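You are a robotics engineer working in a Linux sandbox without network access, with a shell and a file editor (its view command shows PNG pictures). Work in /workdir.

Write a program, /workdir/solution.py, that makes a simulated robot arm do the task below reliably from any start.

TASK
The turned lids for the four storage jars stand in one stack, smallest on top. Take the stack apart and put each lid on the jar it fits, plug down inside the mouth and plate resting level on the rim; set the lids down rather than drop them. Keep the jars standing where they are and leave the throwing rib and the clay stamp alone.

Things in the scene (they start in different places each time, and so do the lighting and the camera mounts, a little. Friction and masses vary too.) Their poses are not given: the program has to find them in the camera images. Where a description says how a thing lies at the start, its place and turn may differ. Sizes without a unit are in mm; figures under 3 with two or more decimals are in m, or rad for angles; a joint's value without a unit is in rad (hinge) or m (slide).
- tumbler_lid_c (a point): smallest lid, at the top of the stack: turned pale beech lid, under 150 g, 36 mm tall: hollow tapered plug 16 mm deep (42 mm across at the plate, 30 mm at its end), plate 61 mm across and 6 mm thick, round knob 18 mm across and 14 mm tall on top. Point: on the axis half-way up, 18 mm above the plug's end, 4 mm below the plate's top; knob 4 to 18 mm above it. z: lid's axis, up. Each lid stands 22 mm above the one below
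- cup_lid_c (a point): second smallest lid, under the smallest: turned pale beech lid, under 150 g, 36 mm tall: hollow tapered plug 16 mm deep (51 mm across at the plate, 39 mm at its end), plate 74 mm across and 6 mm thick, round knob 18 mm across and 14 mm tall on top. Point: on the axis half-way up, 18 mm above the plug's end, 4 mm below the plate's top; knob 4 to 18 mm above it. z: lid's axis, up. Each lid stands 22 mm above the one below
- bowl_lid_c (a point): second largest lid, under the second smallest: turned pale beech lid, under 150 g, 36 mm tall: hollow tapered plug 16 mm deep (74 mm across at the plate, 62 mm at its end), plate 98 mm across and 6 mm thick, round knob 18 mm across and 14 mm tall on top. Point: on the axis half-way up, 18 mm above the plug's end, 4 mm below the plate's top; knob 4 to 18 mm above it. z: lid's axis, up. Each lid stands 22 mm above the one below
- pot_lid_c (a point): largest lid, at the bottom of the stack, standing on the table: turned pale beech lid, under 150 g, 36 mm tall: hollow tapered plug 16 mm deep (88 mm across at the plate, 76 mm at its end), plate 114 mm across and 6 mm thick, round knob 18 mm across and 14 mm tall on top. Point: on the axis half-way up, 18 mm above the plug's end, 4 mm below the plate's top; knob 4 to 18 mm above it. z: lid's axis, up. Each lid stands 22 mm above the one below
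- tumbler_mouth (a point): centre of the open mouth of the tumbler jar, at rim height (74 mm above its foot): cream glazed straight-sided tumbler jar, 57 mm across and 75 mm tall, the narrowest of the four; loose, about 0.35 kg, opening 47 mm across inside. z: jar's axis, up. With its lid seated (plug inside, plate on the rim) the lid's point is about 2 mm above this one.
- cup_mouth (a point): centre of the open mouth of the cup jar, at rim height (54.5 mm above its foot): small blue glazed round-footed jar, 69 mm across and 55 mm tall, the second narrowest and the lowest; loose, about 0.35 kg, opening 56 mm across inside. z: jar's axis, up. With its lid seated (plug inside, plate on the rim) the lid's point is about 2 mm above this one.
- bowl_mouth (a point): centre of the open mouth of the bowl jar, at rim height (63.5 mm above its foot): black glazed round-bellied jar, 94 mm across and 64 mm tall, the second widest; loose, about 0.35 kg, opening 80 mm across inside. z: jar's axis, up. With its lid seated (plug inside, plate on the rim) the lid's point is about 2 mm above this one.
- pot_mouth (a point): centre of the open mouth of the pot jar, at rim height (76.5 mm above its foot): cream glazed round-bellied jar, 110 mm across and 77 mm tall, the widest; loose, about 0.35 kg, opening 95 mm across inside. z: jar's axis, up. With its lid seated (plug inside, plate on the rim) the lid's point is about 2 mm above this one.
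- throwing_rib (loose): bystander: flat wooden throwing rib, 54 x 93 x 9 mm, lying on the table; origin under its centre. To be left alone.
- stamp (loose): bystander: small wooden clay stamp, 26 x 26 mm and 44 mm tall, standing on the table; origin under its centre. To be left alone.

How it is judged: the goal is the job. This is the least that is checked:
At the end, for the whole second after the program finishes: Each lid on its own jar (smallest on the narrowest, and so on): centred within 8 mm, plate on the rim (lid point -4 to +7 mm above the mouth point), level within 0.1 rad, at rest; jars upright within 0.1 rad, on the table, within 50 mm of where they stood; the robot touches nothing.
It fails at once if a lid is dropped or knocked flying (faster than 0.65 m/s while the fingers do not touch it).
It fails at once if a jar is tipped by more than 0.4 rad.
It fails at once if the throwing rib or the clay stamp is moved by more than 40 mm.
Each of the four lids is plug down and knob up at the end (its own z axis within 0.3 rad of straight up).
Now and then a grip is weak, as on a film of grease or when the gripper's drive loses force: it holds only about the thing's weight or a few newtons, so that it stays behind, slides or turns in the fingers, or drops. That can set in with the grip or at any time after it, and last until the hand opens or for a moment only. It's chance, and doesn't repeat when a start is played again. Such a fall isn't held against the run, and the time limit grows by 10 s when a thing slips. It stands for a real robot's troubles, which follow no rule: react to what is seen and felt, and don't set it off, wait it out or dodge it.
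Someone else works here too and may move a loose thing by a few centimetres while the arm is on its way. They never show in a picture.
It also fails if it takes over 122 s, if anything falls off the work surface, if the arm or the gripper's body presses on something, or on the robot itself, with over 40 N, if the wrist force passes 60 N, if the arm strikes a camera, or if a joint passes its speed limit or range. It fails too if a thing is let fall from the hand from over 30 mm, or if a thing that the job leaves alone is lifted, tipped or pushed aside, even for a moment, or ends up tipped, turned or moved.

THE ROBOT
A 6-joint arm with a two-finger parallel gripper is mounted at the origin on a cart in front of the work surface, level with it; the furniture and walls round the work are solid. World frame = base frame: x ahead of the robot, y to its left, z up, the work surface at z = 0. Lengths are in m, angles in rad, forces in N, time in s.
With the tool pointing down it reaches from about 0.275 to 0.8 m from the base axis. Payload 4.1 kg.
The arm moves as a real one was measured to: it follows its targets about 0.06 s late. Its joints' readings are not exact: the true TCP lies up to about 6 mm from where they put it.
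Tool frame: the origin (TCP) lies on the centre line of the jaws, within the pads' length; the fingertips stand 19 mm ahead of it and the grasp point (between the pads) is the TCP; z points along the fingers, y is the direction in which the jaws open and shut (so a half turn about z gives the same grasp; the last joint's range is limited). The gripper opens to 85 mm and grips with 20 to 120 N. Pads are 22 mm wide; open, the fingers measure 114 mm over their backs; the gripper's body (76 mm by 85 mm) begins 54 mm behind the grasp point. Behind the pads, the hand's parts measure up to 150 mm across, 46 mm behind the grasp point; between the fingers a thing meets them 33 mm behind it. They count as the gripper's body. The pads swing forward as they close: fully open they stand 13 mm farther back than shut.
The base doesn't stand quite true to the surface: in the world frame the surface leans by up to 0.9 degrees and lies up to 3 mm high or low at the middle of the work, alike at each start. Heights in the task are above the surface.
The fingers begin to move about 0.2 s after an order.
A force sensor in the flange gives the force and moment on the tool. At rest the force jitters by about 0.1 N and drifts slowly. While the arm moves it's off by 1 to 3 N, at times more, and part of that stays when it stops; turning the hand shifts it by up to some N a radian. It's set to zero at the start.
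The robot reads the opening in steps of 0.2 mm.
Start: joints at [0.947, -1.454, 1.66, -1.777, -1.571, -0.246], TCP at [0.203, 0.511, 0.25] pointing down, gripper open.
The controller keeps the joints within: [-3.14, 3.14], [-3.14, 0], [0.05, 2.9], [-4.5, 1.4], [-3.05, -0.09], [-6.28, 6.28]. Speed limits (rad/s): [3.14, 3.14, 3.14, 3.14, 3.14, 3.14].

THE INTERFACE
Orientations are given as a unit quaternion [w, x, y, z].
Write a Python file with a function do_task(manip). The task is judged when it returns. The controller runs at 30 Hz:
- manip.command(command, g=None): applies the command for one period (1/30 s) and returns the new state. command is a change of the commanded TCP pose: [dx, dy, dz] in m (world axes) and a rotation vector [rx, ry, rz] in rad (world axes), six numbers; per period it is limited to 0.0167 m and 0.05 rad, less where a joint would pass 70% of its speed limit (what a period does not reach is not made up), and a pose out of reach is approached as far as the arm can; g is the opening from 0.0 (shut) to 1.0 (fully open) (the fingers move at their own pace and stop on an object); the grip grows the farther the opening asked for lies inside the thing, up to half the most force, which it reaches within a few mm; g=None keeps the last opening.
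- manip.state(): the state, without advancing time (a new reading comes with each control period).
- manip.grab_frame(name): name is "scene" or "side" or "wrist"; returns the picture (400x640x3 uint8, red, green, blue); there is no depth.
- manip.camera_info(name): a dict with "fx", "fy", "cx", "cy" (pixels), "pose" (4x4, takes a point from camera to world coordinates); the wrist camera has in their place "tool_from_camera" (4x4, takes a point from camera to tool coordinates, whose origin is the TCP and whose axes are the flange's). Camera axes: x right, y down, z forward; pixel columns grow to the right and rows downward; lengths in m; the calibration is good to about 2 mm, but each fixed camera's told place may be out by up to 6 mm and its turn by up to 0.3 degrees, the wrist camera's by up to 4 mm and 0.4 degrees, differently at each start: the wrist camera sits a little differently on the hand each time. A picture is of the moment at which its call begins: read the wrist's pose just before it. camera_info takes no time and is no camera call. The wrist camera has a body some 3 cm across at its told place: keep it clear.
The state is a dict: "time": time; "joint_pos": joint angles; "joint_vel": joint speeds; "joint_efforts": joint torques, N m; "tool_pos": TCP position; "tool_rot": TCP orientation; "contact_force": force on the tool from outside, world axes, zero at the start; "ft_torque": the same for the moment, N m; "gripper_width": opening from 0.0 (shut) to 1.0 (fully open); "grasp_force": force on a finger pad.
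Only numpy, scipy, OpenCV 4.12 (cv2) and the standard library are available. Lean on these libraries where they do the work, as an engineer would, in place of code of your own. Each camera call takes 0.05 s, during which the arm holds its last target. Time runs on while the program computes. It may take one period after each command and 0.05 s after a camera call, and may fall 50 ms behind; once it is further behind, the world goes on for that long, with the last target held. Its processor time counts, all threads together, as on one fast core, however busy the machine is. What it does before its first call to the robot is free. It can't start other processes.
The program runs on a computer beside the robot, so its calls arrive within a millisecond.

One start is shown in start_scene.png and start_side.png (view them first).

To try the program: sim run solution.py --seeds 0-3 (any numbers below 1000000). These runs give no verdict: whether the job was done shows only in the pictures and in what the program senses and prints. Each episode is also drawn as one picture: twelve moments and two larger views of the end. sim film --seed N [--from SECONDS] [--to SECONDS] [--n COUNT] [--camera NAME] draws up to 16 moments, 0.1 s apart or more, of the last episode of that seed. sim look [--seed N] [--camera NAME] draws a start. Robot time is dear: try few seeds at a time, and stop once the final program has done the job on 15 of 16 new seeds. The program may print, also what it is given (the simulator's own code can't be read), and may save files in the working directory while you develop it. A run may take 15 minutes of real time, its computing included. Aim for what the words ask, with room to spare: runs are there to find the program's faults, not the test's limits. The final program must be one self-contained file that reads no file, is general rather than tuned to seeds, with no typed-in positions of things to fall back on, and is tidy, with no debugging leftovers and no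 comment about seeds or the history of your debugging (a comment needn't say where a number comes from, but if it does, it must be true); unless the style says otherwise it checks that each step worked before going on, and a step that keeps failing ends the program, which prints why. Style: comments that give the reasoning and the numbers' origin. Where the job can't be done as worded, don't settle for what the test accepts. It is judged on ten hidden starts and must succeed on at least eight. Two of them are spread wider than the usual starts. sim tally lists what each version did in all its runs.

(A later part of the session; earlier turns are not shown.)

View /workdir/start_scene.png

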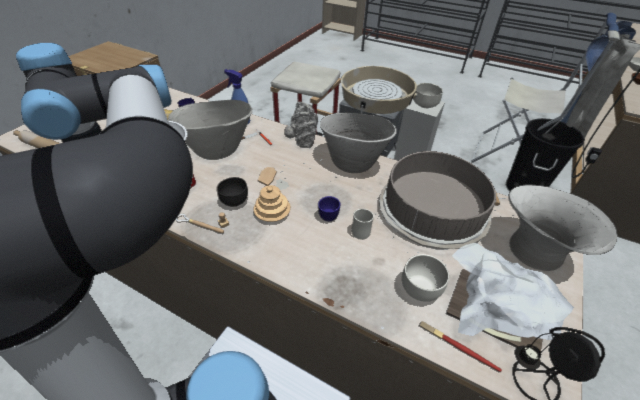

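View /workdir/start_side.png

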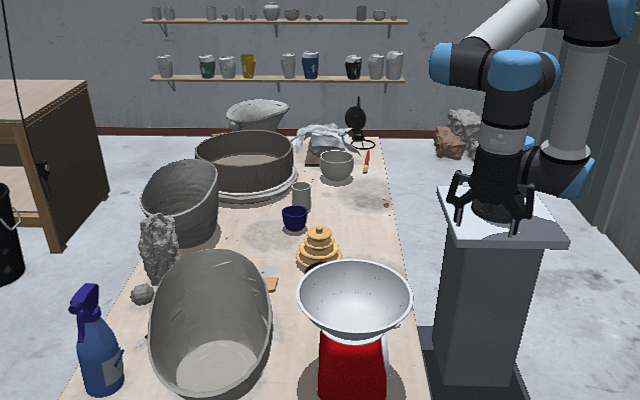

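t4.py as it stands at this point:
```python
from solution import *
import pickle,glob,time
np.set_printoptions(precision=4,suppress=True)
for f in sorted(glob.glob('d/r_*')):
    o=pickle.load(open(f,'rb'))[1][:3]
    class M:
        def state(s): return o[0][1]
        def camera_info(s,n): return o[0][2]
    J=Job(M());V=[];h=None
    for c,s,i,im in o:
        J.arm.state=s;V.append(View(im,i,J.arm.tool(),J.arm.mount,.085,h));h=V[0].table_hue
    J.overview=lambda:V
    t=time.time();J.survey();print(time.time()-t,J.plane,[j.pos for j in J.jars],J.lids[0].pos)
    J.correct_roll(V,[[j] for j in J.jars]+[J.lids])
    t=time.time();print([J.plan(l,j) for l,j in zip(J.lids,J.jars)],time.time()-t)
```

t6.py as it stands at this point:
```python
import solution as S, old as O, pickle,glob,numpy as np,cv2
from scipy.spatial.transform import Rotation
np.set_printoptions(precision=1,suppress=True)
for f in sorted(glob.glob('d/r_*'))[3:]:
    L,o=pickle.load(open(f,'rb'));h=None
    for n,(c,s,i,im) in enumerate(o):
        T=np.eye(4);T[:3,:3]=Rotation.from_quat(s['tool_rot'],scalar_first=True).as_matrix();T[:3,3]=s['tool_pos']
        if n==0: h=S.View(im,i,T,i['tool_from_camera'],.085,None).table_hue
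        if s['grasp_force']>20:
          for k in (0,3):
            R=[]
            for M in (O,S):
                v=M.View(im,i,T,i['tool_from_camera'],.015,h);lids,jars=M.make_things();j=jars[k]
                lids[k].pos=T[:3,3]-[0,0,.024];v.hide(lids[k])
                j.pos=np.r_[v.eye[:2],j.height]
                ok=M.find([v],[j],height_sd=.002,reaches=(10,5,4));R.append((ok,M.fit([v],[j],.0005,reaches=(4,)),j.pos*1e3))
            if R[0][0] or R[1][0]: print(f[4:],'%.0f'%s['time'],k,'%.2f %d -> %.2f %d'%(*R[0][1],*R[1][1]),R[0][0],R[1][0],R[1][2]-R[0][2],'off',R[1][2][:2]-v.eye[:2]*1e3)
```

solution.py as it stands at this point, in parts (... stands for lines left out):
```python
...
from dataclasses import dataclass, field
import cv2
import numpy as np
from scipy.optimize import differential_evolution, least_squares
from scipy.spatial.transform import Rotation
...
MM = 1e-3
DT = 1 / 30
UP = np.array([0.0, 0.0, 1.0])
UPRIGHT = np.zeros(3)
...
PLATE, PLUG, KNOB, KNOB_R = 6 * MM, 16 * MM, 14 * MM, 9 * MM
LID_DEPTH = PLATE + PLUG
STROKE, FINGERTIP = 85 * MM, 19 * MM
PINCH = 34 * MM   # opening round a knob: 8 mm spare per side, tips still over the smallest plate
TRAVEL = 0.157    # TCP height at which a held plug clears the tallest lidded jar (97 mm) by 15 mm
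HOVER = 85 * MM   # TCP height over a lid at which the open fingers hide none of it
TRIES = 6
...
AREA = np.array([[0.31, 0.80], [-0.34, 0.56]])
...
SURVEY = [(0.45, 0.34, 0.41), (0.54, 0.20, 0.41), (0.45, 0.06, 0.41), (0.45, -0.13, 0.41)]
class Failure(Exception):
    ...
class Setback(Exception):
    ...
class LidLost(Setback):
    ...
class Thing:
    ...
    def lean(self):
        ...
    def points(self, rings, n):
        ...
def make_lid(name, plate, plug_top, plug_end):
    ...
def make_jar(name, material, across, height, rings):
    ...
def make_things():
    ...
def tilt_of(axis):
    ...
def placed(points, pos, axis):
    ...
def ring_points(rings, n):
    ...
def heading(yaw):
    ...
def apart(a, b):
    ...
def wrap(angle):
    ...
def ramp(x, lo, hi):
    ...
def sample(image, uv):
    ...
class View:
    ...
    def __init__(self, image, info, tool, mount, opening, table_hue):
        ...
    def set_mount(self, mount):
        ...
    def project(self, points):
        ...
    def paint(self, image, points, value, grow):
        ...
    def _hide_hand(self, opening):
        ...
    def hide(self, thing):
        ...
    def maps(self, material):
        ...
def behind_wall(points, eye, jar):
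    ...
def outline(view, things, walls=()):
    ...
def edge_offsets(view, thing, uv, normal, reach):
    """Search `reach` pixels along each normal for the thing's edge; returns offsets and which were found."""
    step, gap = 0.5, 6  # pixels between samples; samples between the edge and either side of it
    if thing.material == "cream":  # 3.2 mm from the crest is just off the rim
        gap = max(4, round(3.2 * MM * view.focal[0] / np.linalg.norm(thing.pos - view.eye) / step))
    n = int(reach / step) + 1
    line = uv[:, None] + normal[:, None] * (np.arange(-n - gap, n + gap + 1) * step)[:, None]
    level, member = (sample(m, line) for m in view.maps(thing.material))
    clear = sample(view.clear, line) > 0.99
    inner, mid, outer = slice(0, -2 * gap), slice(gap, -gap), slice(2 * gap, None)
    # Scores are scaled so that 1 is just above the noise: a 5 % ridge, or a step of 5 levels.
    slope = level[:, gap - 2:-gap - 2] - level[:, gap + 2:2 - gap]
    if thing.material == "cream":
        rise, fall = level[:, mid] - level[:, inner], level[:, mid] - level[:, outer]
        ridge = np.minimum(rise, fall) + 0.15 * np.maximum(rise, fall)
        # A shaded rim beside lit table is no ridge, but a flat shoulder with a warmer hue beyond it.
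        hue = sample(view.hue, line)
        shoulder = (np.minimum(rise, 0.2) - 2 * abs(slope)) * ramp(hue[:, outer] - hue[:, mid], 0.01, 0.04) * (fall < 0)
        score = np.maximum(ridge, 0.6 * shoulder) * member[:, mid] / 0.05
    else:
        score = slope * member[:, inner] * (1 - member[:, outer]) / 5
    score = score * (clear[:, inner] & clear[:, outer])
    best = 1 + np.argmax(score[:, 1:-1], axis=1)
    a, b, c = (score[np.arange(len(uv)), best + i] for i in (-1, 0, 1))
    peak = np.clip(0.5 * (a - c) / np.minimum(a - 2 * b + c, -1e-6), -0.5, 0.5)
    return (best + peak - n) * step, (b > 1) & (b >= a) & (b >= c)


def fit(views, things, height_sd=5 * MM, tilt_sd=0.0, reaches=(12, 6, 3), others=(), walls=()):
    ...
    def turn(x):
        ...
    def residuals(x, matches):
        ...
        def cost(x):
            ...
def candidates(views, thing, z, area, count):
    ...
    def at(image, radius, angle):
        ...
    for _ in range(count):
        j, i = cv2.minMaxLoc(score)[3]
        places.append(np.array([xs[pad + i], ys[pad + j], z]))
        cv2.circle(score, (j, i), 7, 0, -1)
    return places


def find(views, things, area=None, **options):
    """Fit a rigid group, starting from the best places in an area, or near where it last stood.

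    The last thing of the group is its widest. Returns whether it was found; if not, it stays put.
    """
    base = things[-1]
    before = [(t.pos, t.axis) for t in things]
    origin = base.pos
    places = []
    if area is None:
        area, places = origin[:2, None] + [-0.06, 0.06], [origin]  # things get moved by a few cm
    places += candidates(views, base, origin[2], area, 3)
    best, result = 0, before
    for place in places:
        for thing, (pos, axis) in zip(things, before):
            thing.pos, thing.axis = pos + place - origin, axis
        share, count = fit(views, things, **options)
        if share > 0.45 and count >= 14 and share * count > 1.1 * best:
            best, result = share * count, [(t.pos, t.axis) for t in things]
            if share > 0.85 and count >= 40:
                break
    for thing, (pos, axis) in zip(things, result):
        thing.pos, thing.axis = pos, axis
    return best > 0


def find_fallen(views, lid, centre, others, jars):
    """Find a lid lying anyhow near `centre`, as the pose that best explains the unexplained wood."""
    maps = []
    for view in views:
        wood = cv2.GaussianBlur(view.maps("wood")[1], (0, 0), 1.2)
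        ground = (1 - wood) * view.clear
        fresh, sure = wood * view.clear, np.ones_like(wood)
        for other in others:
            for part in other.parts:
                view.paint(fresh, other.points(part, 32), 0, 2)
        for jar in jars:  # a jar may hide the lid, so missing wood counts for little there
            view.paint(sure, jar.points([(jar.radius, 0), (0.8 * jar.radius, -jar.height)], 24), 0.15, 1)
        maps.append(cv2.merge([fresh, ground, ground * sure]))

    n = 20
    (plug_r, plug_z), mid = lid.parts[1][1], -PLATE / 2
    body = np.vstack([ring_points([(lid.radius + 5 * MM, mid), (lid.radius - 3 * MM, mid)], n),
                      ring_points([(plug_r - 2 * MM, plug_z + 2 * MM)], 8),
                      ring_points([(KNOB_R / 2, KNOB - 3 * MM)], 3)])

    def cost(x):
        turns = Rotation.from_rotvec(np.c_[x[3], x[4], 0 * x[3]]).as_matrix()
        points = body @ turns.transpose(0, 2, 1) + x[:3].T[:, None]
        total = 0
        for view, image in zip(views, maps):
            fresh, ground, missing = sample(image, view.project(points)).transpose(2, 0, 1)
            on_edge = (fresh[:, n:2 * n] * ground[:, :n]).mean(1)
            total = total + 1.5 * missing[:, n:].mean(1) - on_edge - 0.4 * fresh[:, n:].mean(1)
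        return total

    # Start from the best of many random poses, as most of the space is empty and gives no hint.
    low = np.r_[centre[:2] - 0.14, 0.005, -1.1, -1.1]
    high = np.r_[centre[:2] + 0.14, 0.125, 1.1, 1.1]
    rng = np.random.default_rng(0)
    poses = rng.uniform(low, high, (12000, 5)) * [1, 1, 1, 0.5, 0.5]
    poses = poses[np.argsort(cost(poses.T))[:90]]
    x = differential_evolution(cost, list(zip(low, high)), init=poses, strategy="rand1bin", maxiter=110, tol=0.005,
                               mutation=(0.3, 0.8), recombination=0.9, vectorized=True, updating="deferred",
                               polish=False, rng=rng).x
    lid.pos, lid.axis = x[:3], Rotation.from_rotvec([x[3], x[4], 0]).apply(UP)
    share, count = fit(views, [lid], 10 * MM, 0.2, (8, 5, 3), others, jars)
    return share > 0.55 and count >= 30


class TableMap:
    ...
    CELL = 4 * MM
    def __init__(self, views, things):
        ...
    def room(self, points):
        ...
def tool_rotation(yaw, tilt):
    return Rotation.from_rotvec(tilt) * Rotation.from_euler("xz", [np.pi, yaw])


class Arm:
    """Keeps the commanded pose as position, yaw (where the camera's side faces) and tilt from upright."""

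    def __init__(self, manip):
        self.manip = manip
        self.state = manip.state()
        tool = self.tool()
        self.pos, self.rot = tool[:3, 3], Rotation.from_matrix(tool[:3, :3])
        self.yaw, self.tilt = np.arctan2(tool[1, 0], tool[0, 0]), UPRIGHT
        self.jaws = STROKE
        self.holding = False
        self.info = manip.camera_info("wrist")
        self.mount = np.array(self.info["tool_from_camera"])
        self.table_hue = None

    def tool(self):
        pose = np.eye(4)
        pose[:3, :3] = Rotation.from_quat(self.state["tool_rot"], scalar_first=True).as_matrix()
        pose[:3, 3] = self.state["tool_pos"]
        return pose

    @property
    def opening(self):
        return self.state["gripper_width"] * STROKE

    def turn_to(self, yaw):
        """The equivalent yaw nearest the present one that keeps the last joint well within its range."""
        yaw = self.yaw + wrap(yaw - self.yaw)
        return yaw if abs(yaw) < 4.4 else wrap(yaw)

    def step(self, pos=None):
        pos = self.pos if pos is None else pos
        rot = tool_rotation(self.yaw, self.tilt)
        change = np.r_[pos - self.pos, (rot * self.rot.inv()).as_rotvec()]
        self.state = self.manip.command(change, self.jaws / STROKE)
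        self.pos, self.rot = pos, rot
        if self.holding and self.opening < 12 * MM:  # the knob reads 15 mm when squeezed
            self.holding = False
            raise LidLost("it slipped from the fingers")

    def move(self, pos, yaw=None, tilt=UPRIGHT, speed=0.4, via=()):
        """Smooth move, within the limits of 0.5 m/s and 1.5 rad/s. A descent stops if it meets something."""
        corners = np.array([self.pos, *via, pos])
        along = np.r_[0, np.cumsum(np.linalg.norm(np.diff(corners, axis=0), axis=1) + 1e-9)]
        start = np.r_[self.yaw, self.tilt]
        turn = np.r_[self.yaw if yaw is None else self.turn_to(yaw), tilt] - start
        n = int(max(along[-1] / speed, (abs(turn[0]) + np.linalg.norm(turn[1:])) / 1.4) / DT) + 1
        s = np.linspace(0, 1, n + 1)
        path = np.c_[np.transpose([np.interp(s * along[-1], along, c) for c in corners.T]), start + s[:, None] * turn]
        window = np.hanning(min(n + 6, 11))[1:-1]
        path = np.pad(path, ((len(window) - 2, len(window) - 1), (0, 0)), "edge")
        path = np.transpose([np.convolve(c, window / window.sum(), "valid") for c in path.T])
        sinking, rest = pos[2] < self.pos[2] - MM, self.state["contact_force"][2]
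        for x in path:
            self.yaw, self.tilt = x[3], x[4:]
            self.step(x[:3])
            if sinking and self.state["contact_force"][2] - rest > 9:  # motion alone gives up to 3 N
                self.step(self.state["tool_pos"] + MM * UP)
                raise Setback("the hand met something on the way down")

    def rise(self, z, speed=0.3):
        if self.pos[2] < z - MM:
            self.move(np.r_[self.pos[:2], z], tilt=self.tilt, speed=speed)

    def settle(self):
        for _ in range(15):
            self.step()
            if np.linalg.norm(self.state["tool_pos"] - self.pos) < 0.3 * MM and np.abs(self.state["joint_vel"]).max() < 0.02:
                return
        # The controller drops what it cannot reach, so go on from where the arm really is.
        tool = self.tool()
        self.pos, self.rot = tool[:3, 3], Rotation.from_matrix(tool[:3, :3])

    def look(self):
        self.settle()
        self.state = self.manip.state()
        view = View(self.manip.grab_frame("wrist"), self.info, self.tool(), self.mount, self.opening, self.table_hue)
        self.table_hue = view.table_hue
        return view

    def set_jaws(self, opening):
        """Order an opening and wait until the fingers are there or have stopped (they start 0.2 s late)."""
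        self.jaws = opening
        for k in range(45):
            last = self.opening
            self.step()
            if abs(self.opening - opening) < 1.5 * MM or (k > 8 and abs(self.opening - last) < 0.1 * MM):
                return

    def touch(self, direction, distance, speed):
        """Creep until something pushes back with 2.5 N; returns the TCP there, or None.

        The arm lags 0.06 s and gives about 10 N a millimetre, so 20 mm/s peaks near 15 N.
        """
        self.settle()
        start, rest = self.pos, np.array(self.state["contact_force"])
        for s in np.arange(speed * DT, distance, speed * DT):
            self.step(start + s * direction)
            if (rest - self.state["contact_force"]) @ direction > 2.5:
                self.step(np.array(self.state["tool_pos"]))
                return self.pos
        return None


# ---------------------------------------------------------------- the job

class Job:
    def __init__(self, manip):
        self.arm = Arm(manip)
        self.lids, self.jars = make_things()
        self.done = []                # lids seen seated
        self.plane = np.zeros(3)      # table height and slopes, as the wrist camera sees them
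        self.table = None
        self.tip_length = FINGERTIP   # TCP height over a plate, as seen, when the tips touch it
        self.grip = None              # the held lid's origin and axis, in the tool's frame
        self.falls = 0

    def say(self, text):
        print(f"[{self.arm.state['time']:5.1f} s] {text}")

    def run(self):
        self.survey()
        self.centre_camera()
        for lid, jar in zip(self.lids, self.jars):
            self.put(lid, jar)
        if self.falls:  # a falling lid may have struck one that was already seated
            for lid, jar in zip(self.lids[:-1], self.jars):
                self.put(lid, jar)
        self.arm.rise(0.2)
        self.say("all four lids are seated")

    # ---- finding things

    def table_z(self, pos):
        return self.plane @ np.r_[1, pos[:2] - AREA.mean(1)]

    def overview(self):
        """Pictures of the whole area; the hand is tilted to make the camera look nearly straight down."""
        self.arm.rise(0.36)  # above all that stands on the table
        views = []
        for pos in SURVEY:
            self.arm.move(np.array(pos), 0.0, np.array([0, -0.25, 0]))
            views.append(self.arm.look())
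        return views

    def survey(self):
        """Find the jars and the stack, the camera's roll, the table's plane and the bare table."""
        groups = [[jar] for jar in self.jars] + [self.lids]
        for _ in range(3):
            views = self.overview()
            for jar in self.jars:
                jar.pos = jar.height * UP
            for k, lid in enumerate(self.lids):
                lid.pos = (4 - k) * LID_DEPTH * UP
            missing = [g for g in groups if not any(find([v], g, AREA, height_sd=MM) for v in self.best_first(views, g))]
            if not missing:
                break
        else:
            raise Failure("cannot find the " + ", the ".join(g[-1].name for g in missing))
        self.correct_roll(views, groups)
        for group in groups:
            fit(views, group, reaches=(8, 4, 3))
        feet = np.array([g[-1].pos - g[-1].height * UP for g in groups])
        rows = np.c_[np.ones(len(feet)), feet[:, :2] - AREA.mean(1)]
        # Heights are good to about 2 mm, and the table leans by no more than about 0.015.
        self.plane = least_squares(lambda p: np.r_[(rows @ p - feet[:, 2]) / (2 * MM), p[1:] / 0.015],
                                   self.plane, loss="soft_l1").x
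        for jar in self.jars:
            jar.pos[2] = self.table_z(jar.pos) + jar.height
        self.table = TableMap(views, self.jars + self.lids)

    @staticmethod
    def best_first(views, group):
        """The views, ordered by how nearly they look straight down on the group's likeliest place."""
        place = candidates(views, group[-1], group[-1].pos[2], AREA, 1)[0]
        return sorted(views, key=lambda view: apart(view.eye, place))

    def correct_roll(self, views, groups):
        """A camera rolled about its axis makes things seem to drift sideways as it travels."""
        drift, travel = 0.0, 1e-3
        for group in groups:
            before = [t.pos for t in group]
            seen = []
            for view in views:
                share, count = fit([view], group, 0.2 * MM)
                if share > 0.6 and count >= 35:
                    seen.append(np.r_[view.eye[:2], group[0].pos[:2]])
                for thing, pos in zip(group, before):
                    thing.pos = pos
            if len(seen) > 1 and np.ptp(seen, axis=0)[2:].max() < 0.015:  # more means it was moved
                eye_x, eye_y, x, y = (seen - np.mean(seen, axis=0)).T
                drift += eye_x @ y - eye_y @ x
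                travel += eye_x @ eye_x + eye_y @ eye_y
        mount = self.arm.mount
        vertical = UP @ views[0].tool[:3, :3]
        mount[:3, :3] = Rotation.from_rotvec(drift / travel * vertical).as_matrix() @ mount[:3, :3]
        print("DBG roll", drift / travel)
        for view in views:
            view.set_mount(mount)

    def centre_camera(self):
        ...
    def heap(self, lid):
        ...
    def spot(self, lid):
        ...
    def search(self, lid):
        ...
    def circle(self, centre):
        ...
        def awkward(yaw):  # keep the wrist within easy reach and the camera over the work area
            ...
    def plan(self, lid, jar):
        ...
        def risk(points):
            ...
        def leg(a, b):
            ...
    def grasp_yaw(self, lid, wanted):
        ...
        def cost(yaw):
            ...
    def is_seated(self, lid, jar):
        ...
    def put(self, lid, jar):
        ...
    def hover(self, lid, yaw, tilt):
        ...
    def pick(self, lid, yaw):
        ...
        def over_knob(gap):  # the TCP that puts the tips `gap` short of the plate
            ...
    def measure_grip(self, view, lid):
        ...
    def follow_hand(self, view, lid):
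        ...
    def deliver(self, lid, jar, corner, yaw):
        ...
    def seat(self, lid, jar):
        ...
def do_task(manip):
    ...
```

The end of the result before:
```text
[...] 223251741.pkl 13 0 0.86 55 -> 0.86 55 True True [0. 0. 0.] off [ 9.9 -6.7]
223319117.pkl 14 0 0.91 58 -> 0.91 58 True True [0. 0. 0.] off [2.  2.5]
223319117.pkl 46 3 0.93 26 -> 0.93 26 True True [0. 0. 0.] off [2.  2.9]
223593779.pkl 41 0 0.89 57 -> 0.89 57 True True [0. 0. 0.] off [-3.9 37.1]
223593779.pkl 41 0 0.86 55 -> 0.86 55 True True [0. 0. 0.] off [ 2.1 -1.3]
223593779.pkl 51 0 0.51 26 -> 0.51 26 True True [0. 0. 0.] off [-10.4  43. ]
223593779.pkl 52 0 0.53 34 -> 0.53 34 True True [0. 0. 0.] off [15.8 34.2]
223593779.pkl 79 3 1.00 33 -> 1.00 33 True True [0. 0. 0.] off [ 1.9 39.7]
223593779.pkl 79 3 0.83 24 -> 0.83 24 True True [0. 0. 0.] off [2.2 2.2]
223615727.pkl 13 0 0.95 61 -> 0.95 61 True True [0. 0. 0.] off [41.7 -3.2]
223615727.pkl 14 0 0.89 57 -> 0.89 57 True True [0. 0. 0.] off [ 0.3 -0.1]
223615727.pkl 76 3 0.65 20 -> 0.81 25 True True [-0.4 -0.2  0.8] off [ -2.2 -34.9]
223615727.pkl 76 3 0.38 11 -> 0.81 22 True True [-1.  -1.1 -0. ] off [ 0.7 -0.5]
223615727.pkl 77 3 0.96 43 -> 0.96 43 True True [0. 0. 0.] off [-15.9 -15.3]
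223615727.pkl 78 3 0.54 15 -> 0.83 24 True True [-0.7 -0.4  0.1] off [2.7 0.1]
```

```bash
cd /workdir; cat > t7.py <<'E'
import solution as M, pickle,numpy as np,cv2
from scipy.spatial.transform import Rotation
np.set_printoptions(precision=3,suppress=True)
I=[]
for f,k,t in (('222953468',0,13),('223251741',3,46),('222955430',0,24),('223593779',0,52)):
    L,o=pickle.load(open(f'd/r_{f}.pkl','rb'))
    c,s,i,im=min([x for x in o if x[1]['grasp_force']>20],key=lambda x:abs(x[1]['time']-t))
    T=np.eye(4);T[:3,:3]=Rotation.from_quat(s['tool_rot'],scalar_first=True).as_matrix();T[:3,3]=s['tool_pos']
    h=M.View(o[0][3],i,T,i['tool_from_camera'],.085,None).table_hue
    v=M.View(im,i,T,i['tool_from_camera'],.015,h);lids,jars=M.make_things();j=jars[k]
    lids[k].pos=T[:3,3]-[0,0,.024];v.hide(lids[k]);j.pos=np.r_[v.eye[:2],j.height]
    print(s['time'],h,j.pos,M.candidates([v],j,j.height,j.pos[:2,None]+[-.06,.06],3),M.fit([v],[j],.002,reaches=(10,5,4)),j.pos)
    I.append(np.hstack([im[...,::-1],cv2.cvtColor((v.maps('cream')[1]*255).astype(np.uint8),8)]))
cv2.imwrite('m.png',np.vstack(I))
E
python3 t7.py
```

View /workdir/m.png

```text
23.3917 0.14895586669445038 [ 0.471 -0.179  0.074] [array([ 0.413, -0.181,  0.074]), array([ 0.467, -0.169,  0.074]), array([ 0.421, -0.131,  0.074])] (0.296875, 19) [ 0.467 -0.176  0.075]
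34.7667 0.14242038130760193 [0.543 0.179 0.076] [array([0.489, 0.219, 0.076]), array([0.555, 0.185, 0.076]), array([0.505, 0.151, 0.076])] (0.27586206896551724, 8) [0.548 0.176 0.075]
24.05 0.14710010588169098 [0.534 0.303 0.074] [array([0.48 , 0.291, 0.074]), array([0.534, 0.283, 0.074]), array([0.59 , 0.331, 0.074])] (0.171875, 11) [0.531 0.303 0.074]
51.9917 0.14953170716762543 [0.435 0.183 0.074] [array([0.451, 0.219, 0.074]), array([0.443, 0.175, 0.074]), array([0.453, 0.241, 0.074])] (0.0, 0) [0.435 0.183 0.074]
```

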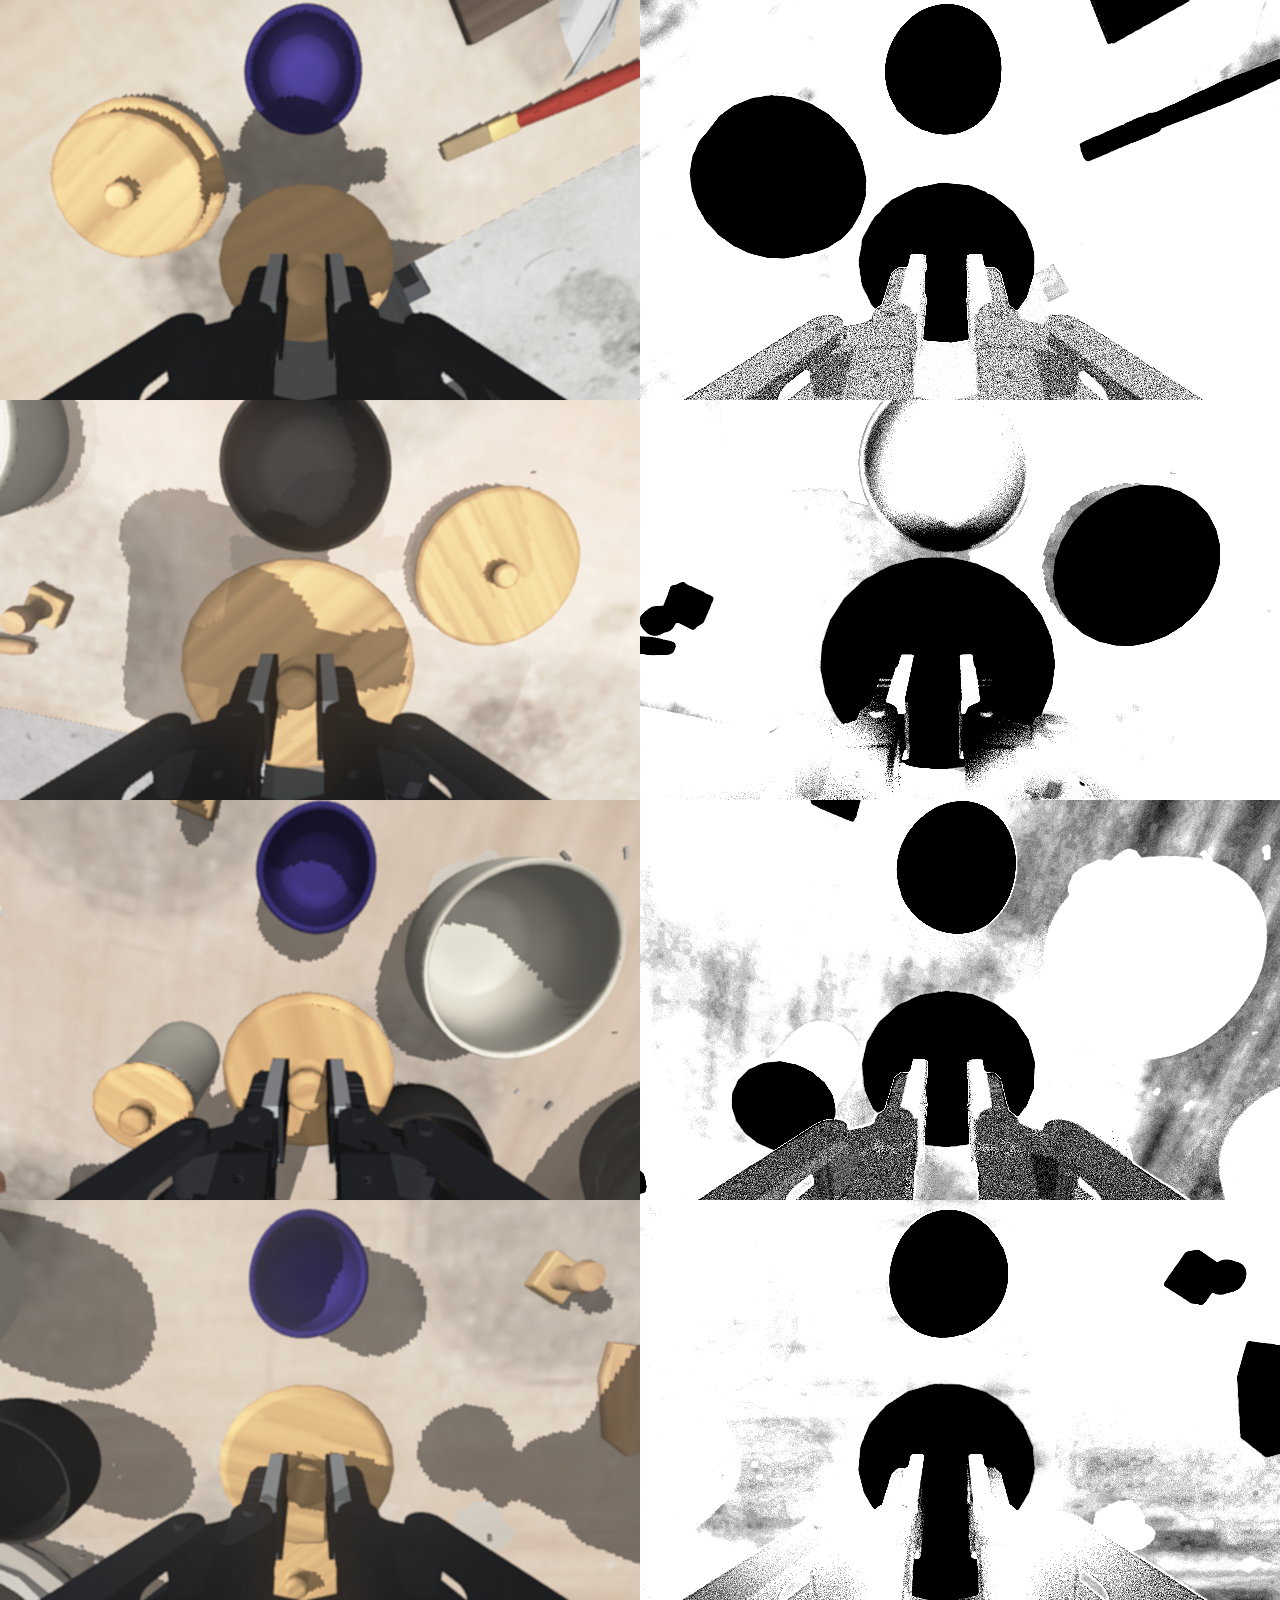

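```bash
cd /workdir; python3 - <<'E'
s=open('solution.py').read()
a=s.index("        ridge = np.minimum(rise, fall) + 0.15");b=s.index("        score = np.maximum(ridge, 0.6")
s=s[:a]+"""        hue = sample(view.hue, line)
        table_beyond = ramp(hue[:, outer] - hue[:, mid], 0.01, 0.04)  # tells a rim from a shadow's border
        ridge = np.minimum(rise, fall) + 0.15 * np.maximum(rise, fall) * table_beyond
        # A shaded rim beside lit table is no ridge, but a flat shoulder.
        shoulder = (np.minimum(rise, 0.2) - 2 * abs(slope)) * table_beyond * (fall < 0)
"""+s[b:]
open('solution.py','w').write(s)
E
sed -i "s/if s\['grasp_force'\]>20:/if .15<s['gripper_width']<.23:/" t6.py; python3 t6.py | awk '{print}' | cut -c1-80
cat > wk.py <<'E'
import pickle,sys,glob,numpy as np
for f in sys.argv[1:]:
    L,F=pickle.load(open(f,'rb'));i=0
    while i<len(L):
        if L[i][2]==0:
            j=i
            while j<len(L) and L[j][2]==0:j+=1
            w=np.array([x[0]['gripper_width']*85 for x in L[i:j]]);g=np.array([x[0]['grasp_force'] for x in L[i:j]])
            if len(g)>14 and g[11:].min()<45: print(f,'t0 %.1f'%L[i][0]['time'],'onset %.1f'%((11+np.argmax(g[11:]<45))/30),'len %.1f'%((j-i)/30),g[11::6].round().astype(int),w[11::12].round())
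            i=j
        i+=1
E
python3 wk.py $(ls d/r_* | head -15)
```

```text
222953468.pkl 13 0 0.81 52 -> 0.83 53 True True [-0. -0.  0.] off [-0.3  1.6]
222953468.pkl 46 3 0.89 25 -> 0.89 25 True True [-0.  0.  0.] off [-1.   0.3]
222955367.pkl 13 0 0.72 46 -> 0.73 47 True True [ 0. -0.  0.] off [-2.8  4.3]
222955367.pkl 47 3 0.83 24 -> 0.83 24 True True [ 0.1  0.  -0.1] off [-0.4  2.4]
222955430.pkl 13 0 0.89 57 -> 0.89 57 True True [0. 0. 0.] off [2.5 3.9]
222955430.pkl 24 0 0.52 33 -> 0.00 0 True False [-1.6 19.2  3.4] off [0. 0.]
222955430.pkl 48 3 0.66 19 -> 0.69 20 True True [-0.   0.  -0.1] off [2.9 2.6]
223008587.pkl 14 0 0.88 56 -> 0.91 58 True True [-0.   0.  -0.1] off [2.9 4.2]
223008587.pkl 34 3 0.46 13 -> 0.00 0 True False [ 4.8  0.6 -0.9] off [0. 0.]
223008587.pkl 58 3 0.82 23 -> 0.86 24 True True [0.  0.4 0.3] off [ 4.  -0.8]
223135745.pkl 14 0 0.86 55 -> 0.84 54 True True [-0. -0. -0.] off [0.5 4.6]
223135745.pkl 45 3 0.79 22 -> 0.79 22 True True [ 0.   0.1 -0.3] off [-0.2  3.5]
223136287.pkl 14 0 0.80 51 -> 0.83 53 True True [ 0.1 -0.1  0.4] off [-0.5  1.6]
223136287.pkl 47 3 0.71 20 -> 0.90 26 True True [-1.4 -1.4 -3.3] off [-1.3 -0.5]
223140973.pkl 16 0 0.88 56 -> 0.77 49 True True [ 0.  -0.3 -1.3] off [ 3.3 -2.7]
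223140973.pkl 50 3 0.90 26 -> 0.90 26 True True [ 0.   0.1 -0. ] off [-0.4 -2.2]
223222796.pkl 13 0 0.92 56 -> 0.92 56 True True [0. 0. 0.] off [3.3 5.5]
223222796.pkl 60 3 1.00 27 -> 0.78 21 True True [ 0.  -0.   0.1] off [4.1 4.9]
223222796.pkl 63 3 0.96 27 -> 0.75 21 True True [ 0.1 -0.   0.1] off [-0.2  0.3]
223222796.pkl 65 3 0.96 27 -> 0.75 21 True True [ 0.1 -0.1 -0. ] off [-0.2  0.3]
223222796.pkl 68 3 0.93 26 -> 0.75 21 True True [ 0.1 -0.1  0. ] off [-0.2  0.3]
223222796.pkl 70 3 0.96 27 -> 0.75 21 True True [ 0. -0.  0.] off [-0.2  0.4]
223222796.pkl 73 3 0.96 27 -> 0.75 21 True True [0.  0.  0.2] off [-0.3  0.3]
223237570.pkl 13 0 0.84 54 -> 0.84 54 True True [ 0.  -0.  -0.1] off [2.3 3.4]
223237570.pkl 45 3 0.79 23 -> 0.79 23 True True [0. 0. 0.] off [0.8 1.2]
223244599.pkl 13 0 0.89 57 -> 0.91 58 True True [ 0. -0. -0.] off [ 6.9 -1.3]
223244599.pkl 46 3 0.97 28 -> 0.97 28 True True [-0. -0.  0.] off [1.9 3.4]
223251741.pkl 13 0 0.86 55 -> 0.73 47 True True [ 0.3  0.1 -1.2] off [10.2 -6.6]
223251741.pkl 46 3 0.79 22 -> 0.79 22 True True [ 0.1  0.3 -0.1] off [-1.8  1.8]
223319117.pkl 14 0 0.91 58 -> 0.86 55 True True [0.  0.1 1. ] off [2.1 2.7]
223319117.pkl 46 3 0.93 26 -> 0.89 25 True True [ 0. -0.  0.] off [2.  2.8]
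223593779.pkl 41 0 0.89 57 -> 0.84 54 True True [-0.  -0.   0.3] off [-4.  37.1]
223593779.pkl 41 0 0.86 55 -> 0.84 54 True True [-0.   0.1  0.4] off [ 2.1 -1.3]
223593779.pkl 51 0 0.51 26 -> 0.00 0 True False [ 10.4 -43.   -1.8] off [0. 0.]
223593779.pkl 52 0 0.53 34 -> 0.00 0 True False [-15.8 -34.2  -3. ] off [0. 0.]
223593779.pkl 79 3 1.00 33 -> 1.00 33 True True [-0.   0.   0.1] off [ 1.8 39.7]
223593779.pkl 79 3 0.83 24 -> 0.83 24 True True [-0. -0. -0.] off [2.2 2.2]
223615727.pkl 13 0 0.95 61 -> 0.98 63 True True [-0.1 -0.   0.2] off [41.6 -3.3]
223615727.pkl 14 0 0.89 57 -> 0.89 57 True True [0. 0. 0.] off [ 0.3 -0.1]
223615727.pkl 76 3 0.65 20 -> 0.68 21 True True [-0.3 -0.2  0.6] off [ -2.  -34.
223615727.pkl 76 3 0.38 11 -> 0.68 19 True True [-0.8 -0.9 -0.3] off [ 0.9 -0.3]
223615727.pkl 77 3 0.96 43 -> 0.87 39 True True [ 0.2  0.1 -0. ] off [-15.7 -15.
223615727.pkl 78 3 0.54 15 -> 0.79 23 True True [-1.  -0.7 -0.4] off [ 2.4 -0.2]
d/r_222487372.pkl t0 17.0 onset 0.6 len 0.8 [59 49  0] [15.  8.]
d/r_222492465.pkl t0 18.0 onset 0.6 len 0.8 [59 49  0] [15. 10.]
d/r_222953468.pkl t0 11.1 onset 0.6 len 4.6 [59 22 13 13 13 13 13 13 13 13 13 13 13 13 13 13 13 13 13 13 13 15] [15. 17. 17. 17. 17. 17. 17. 17. 17. 17. 17.]
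d/r_222955430.pkl t0 10.9 onset 2.4 len 4.6 [59 59 59 59 59 59 59 59 59 59 49 59 59 59 59 59 59 59 59 59 59 60] [15. 15. 15. 15. 15. 15. 15. 15. 15. 15. 15.]
d/r_223008587.pkl t0 41.5 onset 0.5 len 0.8 [59 11] [15.]
d/r_223222796.pkl t0 10.9 onset 3.1 len 4.6 [59 59 59 59 59 59 59 59 59 59 59 59 59 59  6  6  6  6  6  6  6 10] [15. 15. 15. 15. 15. 15. 15. 17. 18. 18. 18.]
d/r_223222796.pkl t0 20.5 onset 0.7 len 0.9 [59 59  5] [15. 18.]
d/r_223222796.pkl t0 33.0 onset 0.5 len 4.8 [59 12  9  9  9  9  9  9  9  9  9  9  9  9  9  9  9  9  9  9  9  9 11] [15. 17. 17. 17. 17. 17. 17. 17. 17. 17. 17. 18.]
d/r_223251741.pkl t0 42.8 onset 0.6 len 5.7 [58 21 14 14 14 14 14 14 14 14 14 14 14 14 14 14 14 13 13 13 13 13 13 13
 13 13 14] [15. 17. 17. 17. 17. 17. 17. 17. 17. 17. 17. 17. 17. 17.]
```

```bash
cd /workdir; python3 - <<'E'
s=open('solution.py').read()
def rep(a,b):
    global s
    assert s.count(a)==1,a
    s=s.replace(a,b)
a=s.index("def find(views");b=s.index("def find_fallen")
s=s[:a]+'''def find(views, things, area=None, **options):
    """Fit a rigid group (widest thing last) from the likeliest places in an area, or near where it stood.

    Returns whether it was found; if not, it stays where it was.
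    """
    before = [(t.pos, t.axis) for t in things]
    origin = things[-1].pos
    if area is None:  # things get moved by a few centimetres at most
        places = [origin] + candidates(views, things[-1], origin[2], origin[:2, None] + [-0.06, 0.06], 3)
    else:
        places = candidates(views, things[-1], origin[2], area, 4)
    best, result = 0, before
    for place in places:
        for thing, (pos, axis) in zip(things, before):
            thing.pos, thing.axis = pos + place - origin, axis
        # Survey views disagree until the camera is calibrated, so use the one most nearly overhead.
        used = views if area is None else [min(views, key=lambda view: apart(view.eye, place))]
        share, count = fit(used, things, **options)
        if share > 0.45 and count >= 14 and share * count > 1.1 * best:
            best, result = share * count, [(t.pos, t.axis) for t in things]
            if share > 0.85 and count >= 40:
                break
    for thing, (pos, axis) in zip(things, result):
        thing.pos, thing.axis = pos, axis
    return best > 0


'''+s[b:]
rep("if not any(find([v], g, AREA, height_sd=MM) for v in self.best_first(views, g))]","if not find(views, g, AREA, height_sd=MM)]")
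a=s.index("    @staticmethod\n    def best_first");b=s.index("    def correct_roll")
s=s[:a]+s[b:]
open('solution.py','w').write(s)
E
cat > t4.py <<'E'
from solution import *
import solution,pickle,glob,time
np.set_printoptions(precision=3,suppress=True)
f0=solution.fit;log=[]
def f1(v,t,*a,**k):
    r=f0(v,t,*a,**k)
    if k.get('height_sd')==MM: log.append('%s %.2f/%d'%(t[-1].name[:3],*r))
    return r
solution.fit=f1
for f in sorted(glob.glob('d/r_*'))[3:]:
    o=pickle.load(open(f,'rb'))[1][:4]
    class M:
        def state(s): return o[0][1]
        def camera_info(s,n): return o[0][2]
    J=Job(M());V=[];h=None
    for c,s,i,im in o:
        J.arm.state=s;V.append(View(im,i,J.arm.tool(),J.arm.mount,.085,h));h=V[0].table_hue
    J.overview=lambda:V
    log.clear();J.survey();print(f,log)
E
python3 t4.py | grep -v DBG
cat > inj.py <<'E'


_rng = np.random.default_rng()
_step = Arm.step
_S = dict(n=0, until=-1, test=None)
def _istep(self, pos=None):
    t = self.state['time']
    if self.holding and _S['test'] and _S['test'](self.state['tool_pos']):
        _S['test'] = None; _S['n'] += 1; _S['until'] = t + 0.15; print('INJ drop', t, self.pos)
    j = self.jaws
    if t < _S['until']: self.jaws = 0.022
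    try: _step(self, pos)
    finally: self.jaws = j
Arm.step = _istep
_del = Job.deliver
def _idel(self, lid, jar, *a):
    _S['test'] = None
    if _S['n'] < 3 and lid.name not in _S and _rng.random() < 0.8:
        _S[lid.name] = 1
        p0 = lid.pos.copy(); r = _rng.uniform(0.075, 0.16); q = _rng.uniform(0.0005, 0.002)
        _S['test'] = (lambda p: apart(p, jar.pos) < r + 0.004) if _rng.random() < 0.4 else (lambda p: apart(p, jar.pos) < 0.075) if _rng.random() < 0.2 else (lambda p: p[2] > 0.148)
        if _rng.random() < 0.4:
            lk = self.arm.look
            def look():
                v = lk(); self.arm.look = lk; _S['test'] = lambda p: True; return v
            _S['test'] = None; self.arm.look = look
    return _del(self, lid, jar, *a)
Job.deliver = _idel
E
cat solution.py inj.py rec.py > devi.py; sim run devi.py --seeds 21-24 > o2.txt; grep -vE "DBG (look2|seated|roll|offset|jar)" o2.txt| grep -v '^ *\[ *[-0-9. ]*\]'
```

```text
d/r_222953468.pkl ['tum 0.00/0', 'tum 0.81/52', 'tum 0.00/0', 'tum 0.00/0', 'cup 0.94/60', 'bow 1.00/68', 'pot 0.63/36', 'pot 0.00/0', 'pot 0.29/10', 'pot 0.00/0', 'pot 1.00/81']
d/r_222955367.pkl ['tum 0.94/60', 'cup 1.00/64', 'bow 1.00/66', 'pot 0.98/63', 'pot 1.00/64']
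d/r_222955430.pkl ['tum 0.98/63', 'cup 0.83/53', 'cup 0.83/53', 'cup 0.83/53', 'cup 0.83/53', 'bow 1.00/68', 'pot 0.97/62', 'pot 0.97/77']
seed 21: ran (48.33 s, 2.63 s of it while the program computed)
  peaks (forces smoothed over 0.04 s; joint_speed as a share of its limit): {'wrist_N': 4.31, 'joint_speed': 0.7}
  printed:
    DBG touch [0.0001 0.     0.0204]
    INJ drop 12.7833 [0.5542 0.385  0.1564]
    [ 13.2 s] tumbler lid: it slipped from the fingers
    [ 47.0 s] stopping: cannot find the tumbler lid
    REC d/r_223811642.pkl
seed 22: ran (103.73 s, 2.4 s of it while the program computed)
  peaks (forces smoothed over 0.04 s; joint_speed as a share of its limit): {'wrist_N': 8.81, 'joint_speed': 0.69}
  printed:
    DBG touch [ 0.0001 -0.      0.0233]
    DBG held 1.0 33 [-0.0006 -0.0007  0.0268] [-0.0043 -0.0086 -1.    ] True
    DBG seat [ 0.0001 -0.0001 -0.0046]
    [ 16.5 s] tumbler lid is seated
    DBG touch [ 0.0001 -0.      0.0236]
    DBG held 1.0 33 [-0.0001 -0.0006  0.0268] [-0.0098 -0.0094 -0.9999] True
    INJ drop 23.7583 [0.4892 0.1599 0.1507]
    [ 24.2 s] cup lid: it slipped from the fingers
    [ 34.1 s] cup lid found, leaning 0.01 rad
    DBG found [0.4605 0.2169 0.0578] [ 0.0054 -0.0042  1.    ] [0.572  0.0429 0.04  ]
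    [ 34.6 s] cup lid is seated
    DBG touch [0.0001 0.     0.0235]
    [ 40.1 s] bowl lid: it slipped from the fingers
    [ 47.5 s] bowl lid found, leaning 0.04 rad
    DBG found [0.5723 0.0442 0.0422] [0.0274 0.0331 0.9991] [0.5721 0.0429 0.0207]
    DBG touch [0.0003 0.0002 0.0233]
    DBG held 1.0 36 [-0.0015 -0.0006  0.0262] [-0.0052 -0.0036 -1.    ] True
    DBG seat [-0.     -0.     -0.0001]
    [ 58.6 s] bowl lid is seated
    DBG touch [ 0.     -0.      0.0237]
    INJ drop 65.2083 [0.6075 0.0883 0.1575]
    DBG held 1.0 37 [ 0.0001 -0.0005  0.0267] [-0.0114 -0.0058 -0.9999] True
    [ 65.7 s] pot lid: it slipped from the fingers
    [ 72.4 s] pot lid found, leaning 0.96 rad
    DBG found [0.6162 0.0971 0.0493] [-0.5965 -0.5588  0.5762] []
    DBG touch [-0.0098 -0.0091  0.0227]
    [ 79.0 s] pot lid: it slipped from the fingers
    [ 86.1 s] pot lid found, leaning 0.95 rad
    DBG found [0.6156 0.0977 0.0493] [-0.5937 -0.5558  0.582 ] []
    DBG touch [-0.0098 -0.0091  0.0228]
    DBG held 1.0 44 [ 0.0038 -0.0005  0.029 ] [-0.5086 -0.02   -0.8608] True
    DBG seat [-0.     -0.0001  0.    ]
    [ 97.5 s] pot lid is seated
    [ 99.0 s] tumbler lid is seated
    [100.6 s] cup lid is seated
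    [101.9 s] bowl lid is seated
    [102.3 s] all four lids are seated
    REC d/r_223995602.pkl
seed 23: ran (72.87 s, 3.93 s of it while the program computed)
  peaks (forces smoothed over 0.04 s; joint_speed as a share of its limit): {'wrist_N': 18.98, 'joint_speed': 0.55}
  printed:
    DBG touch [ 0.0001 -0.      0.0193]
    INJ drop 12.9 [ 0.5981 -0.0338  0.1601]
    DBG held 0.0 0 [ 0.0005 -0.0015  0.0272] [ 0.0103  0.0042 -0.9999] True
    DBG held 0.0 0 [ 0.0005 -0.0015  0.0272] [ 0.0103  0.0042 -0.9999] True
    DBG held 0.2 8 [ 0.0033 -0.      0.0309] [ 0.0203 -0.0783 -0.9967] True
    DBG held 0.0 0 [ 0.0024 -0.0011  0.0278] [-0.0687  0.3436 -0.9366] False
    DBG held 0.4523809523809524 19 [ 0.006  -0.0003  0.0311] [-0.1728  0.2856 -0.9426] False
    DBG held 0.0 0 [-0.      0.0008  0.0253] [ 0.2673  0.0291 -0.9632] True
    DBG held 0.0 0 [-0.0037 -0.      0.0284] [ 0.2474  0.     -0.9689] True
    DBG held 0.0 0 [0.0038 0.     0.0209] [-0.4794 -0.     -0.8776] True
    DBG held 0.36764705882352944 25 [ 0.0091 -0.003   0.022 ] [-0.4055  0.1858 -0.895 ] False
    DBG held 0.0 0 [-0.0038 -0.      0.0209] [ 0.4794  0.     -0.8776] True
    DBG held 0.0 0 [-0.0071 -0.      0.0271] [ 0.4794  0.     -0.8776] True
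    [ 13.4 s] tumbler lid: it slipped from the fingers
    [ 20.0 s] tumbler lid found, leaning 0.01 rad
    DBG found [ 0.6216 -0.0014  0.0232] [0.011  0.0044 0.9999] [ 0.4608 -0.1186  0.0664]
    [ 23.7 s] tumbler lid: the hand met something on the way down
    [ 30.3 s] tumbler lid found, leaning 0.01 rad
    DBG found [ 0.6216 -0.0015  0.0232] [0.0107 0.0059 0.9999] [ 0.4606 -0.1187  0.0666]
    [ 34.1 s] tumbler lid: the hand met something on the way down
    [ 40.7 s] tumbler lid found, leaning 0.01 rad
    DBG found [ 0.6216 -0.0015  0.0232] [0.0109 0.0055 0.9999] [ 0.4606 -0.1187  0.0665]
    [ 44.5 s] tumbler lid: the hand met something on the way down
    [ 51.0 s] tumbler lid found, leaning 0.01 rad
    DBG found [ 0.6216 -0.0015  0.0232] [0.0115 0.0064 0.9999] [ 0.4606 -0.1187  0.0665]
    [ 54.8 s] tumbler lid: the hand met something on the way down
    [ 61.2 s] tumbler lid found, leaning 0.01 rad
    DBG found [ 0.6216 -0.0015  0.0232] [0.0114 0.0058 0.9999] [ 0.4606 -0.1187  0.0665]
    [ 65.0 s] tumbler lid: the hand met something on the way down
    [ 71.5 s] tumbler lid found, leaning 0.01 rad
    DBG found [ 0.6216 -0.0015  0.0232] [0.0106 0.0063 0.9999] [ 0.4606 -0.1187  0.0665]
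    [ 71.5 s] stopping: the tumbler lid is still not seated after 6 tries
    REC d/r_223851214.pkl
seed 24: ran (96.63 s, 1.88 s of it while the program computed)
  peaks (forces smoothed over 0.04 s; joint_speed as a share of its limit): {'wrist_N': 12.2, 'joint_speed': 0.66}
  printed:
    DBG touch [ 0.0001 -0.      0.0219]
    INJ drop 13.125 [0.4398 0.2087 0.155 ]
    DBG held 1.0 35 [-0.0022 -0.0004  0.0272] [-0.0008 -0.0045 -1.    ] True
    [ 13.6 s] tumbler lid: it slipped from the fingers
    [ 21.2 s] tumbler lid found, leaning 0.04 rad
    DBG found [0.442  0.2107 0.0203] [-0.0057 -0.0382  0.9993] [0.5994 0.0644 0.0639]
    DBG touch [ 0.     -0.      0.0247]
    DBG held 1.0 35 [-0.0003 -0.0004  0.0278] [-0.0031 -0.0092 -1.    ] True
    DBG seat [-0.     -0.     -0.0041]
    [ 31.2 s] tumbler lid is seated
    DBG touch [0.0001 0.     0.0228]
    INJ drop 36.275 [0.5996 0.0643 0.1534]
    [ 36.7 s] cup lid: it slipped from the fingers
    [ 44.1 s] cup lid found, leaning 0.02 rad
    DBG found [0.5937 0.0651 0.0644] [0.0171 0.0034 0.9998] [0.5992 0.0648 0.0429]
    DBG touch [0.0001 0.     0.024 ]
    DBG held 1.0 32 [-0.0001 -0.0004  0.0281] [ 0.0066  0.0004 -1.    ] True
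    DBG seat [ 0.0001 -0.0001 -0.0046]
    [ 54.1 s] cup lid is seated
    DBG touch [ 0.0001 -0.      0.0243]
    INJ drop 61.1417 [ 0.5405 -0.0939  0.1554]
    DBG held 1.0 34 [ 0.0006 -0.0005  0.0268] [ 0.0087  0.0197 -0.9998] True
    [ 61.6 s] bowl lid: it slipped from the fingers
    [ 70.1 s] bowl lid found, leaning 0.01 rad
    DBG found [ 0.5563 -0.0729  0.0203] [-0.0047 -0.0104  0.9999] [0.6    0.0642 0.0182]
    DBG touch [-0.0001 -0.      0.024 ]
    DBG held 1.0 36 [-0.0002 -0.0005  0.0265] [ 0.0128  0.0069 -0.9999] True
    DBG seat [ 0.0001 -0.0001 -0.0059]
    [ 79.9 s] bowl lid is seated
    DBG touch [0.     0.     0.0242]
    DBG held 1.0 37 [-0.0002 -0.0003  0.0267] [ 0.0046 -0.0123 -0.9999] True
    DBG seat [-0.     -0.     -0.0035]
    [ 91.3 s] pot lid is seated
    [ 92.1 s] tumbler lid is seated
    [ 93.3 s] cup lid is seated
    [ 94.7 s] bowl lid is seated
    [ 95.3 s] all four lids are seated
    REC d/r_223930179.pkl
seed 21 drawn, picture: /workdir/pics/film_25_21.png
seed 22 drawn, picture: /workdir/pics/film_25_22.png
seed 23 drawn, picture: /workdir/pics/film_25_23.png
seed 24 drawn, picture: /workdir/pics/film_25_24.png
4 run
Traceback (most recent call last):
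  File "/workdir/t4.py", line 19, in <module>
    log.clear();J.survey();print(f,log)
                ~~~~~~~~^^
  File "/workdir/solution.py", line 615, in survey
    raise Failure("cannot find the " + ", the ".join(g[-1].name for g in missing))
solution.Failure: cannot find the tumbler jar
```

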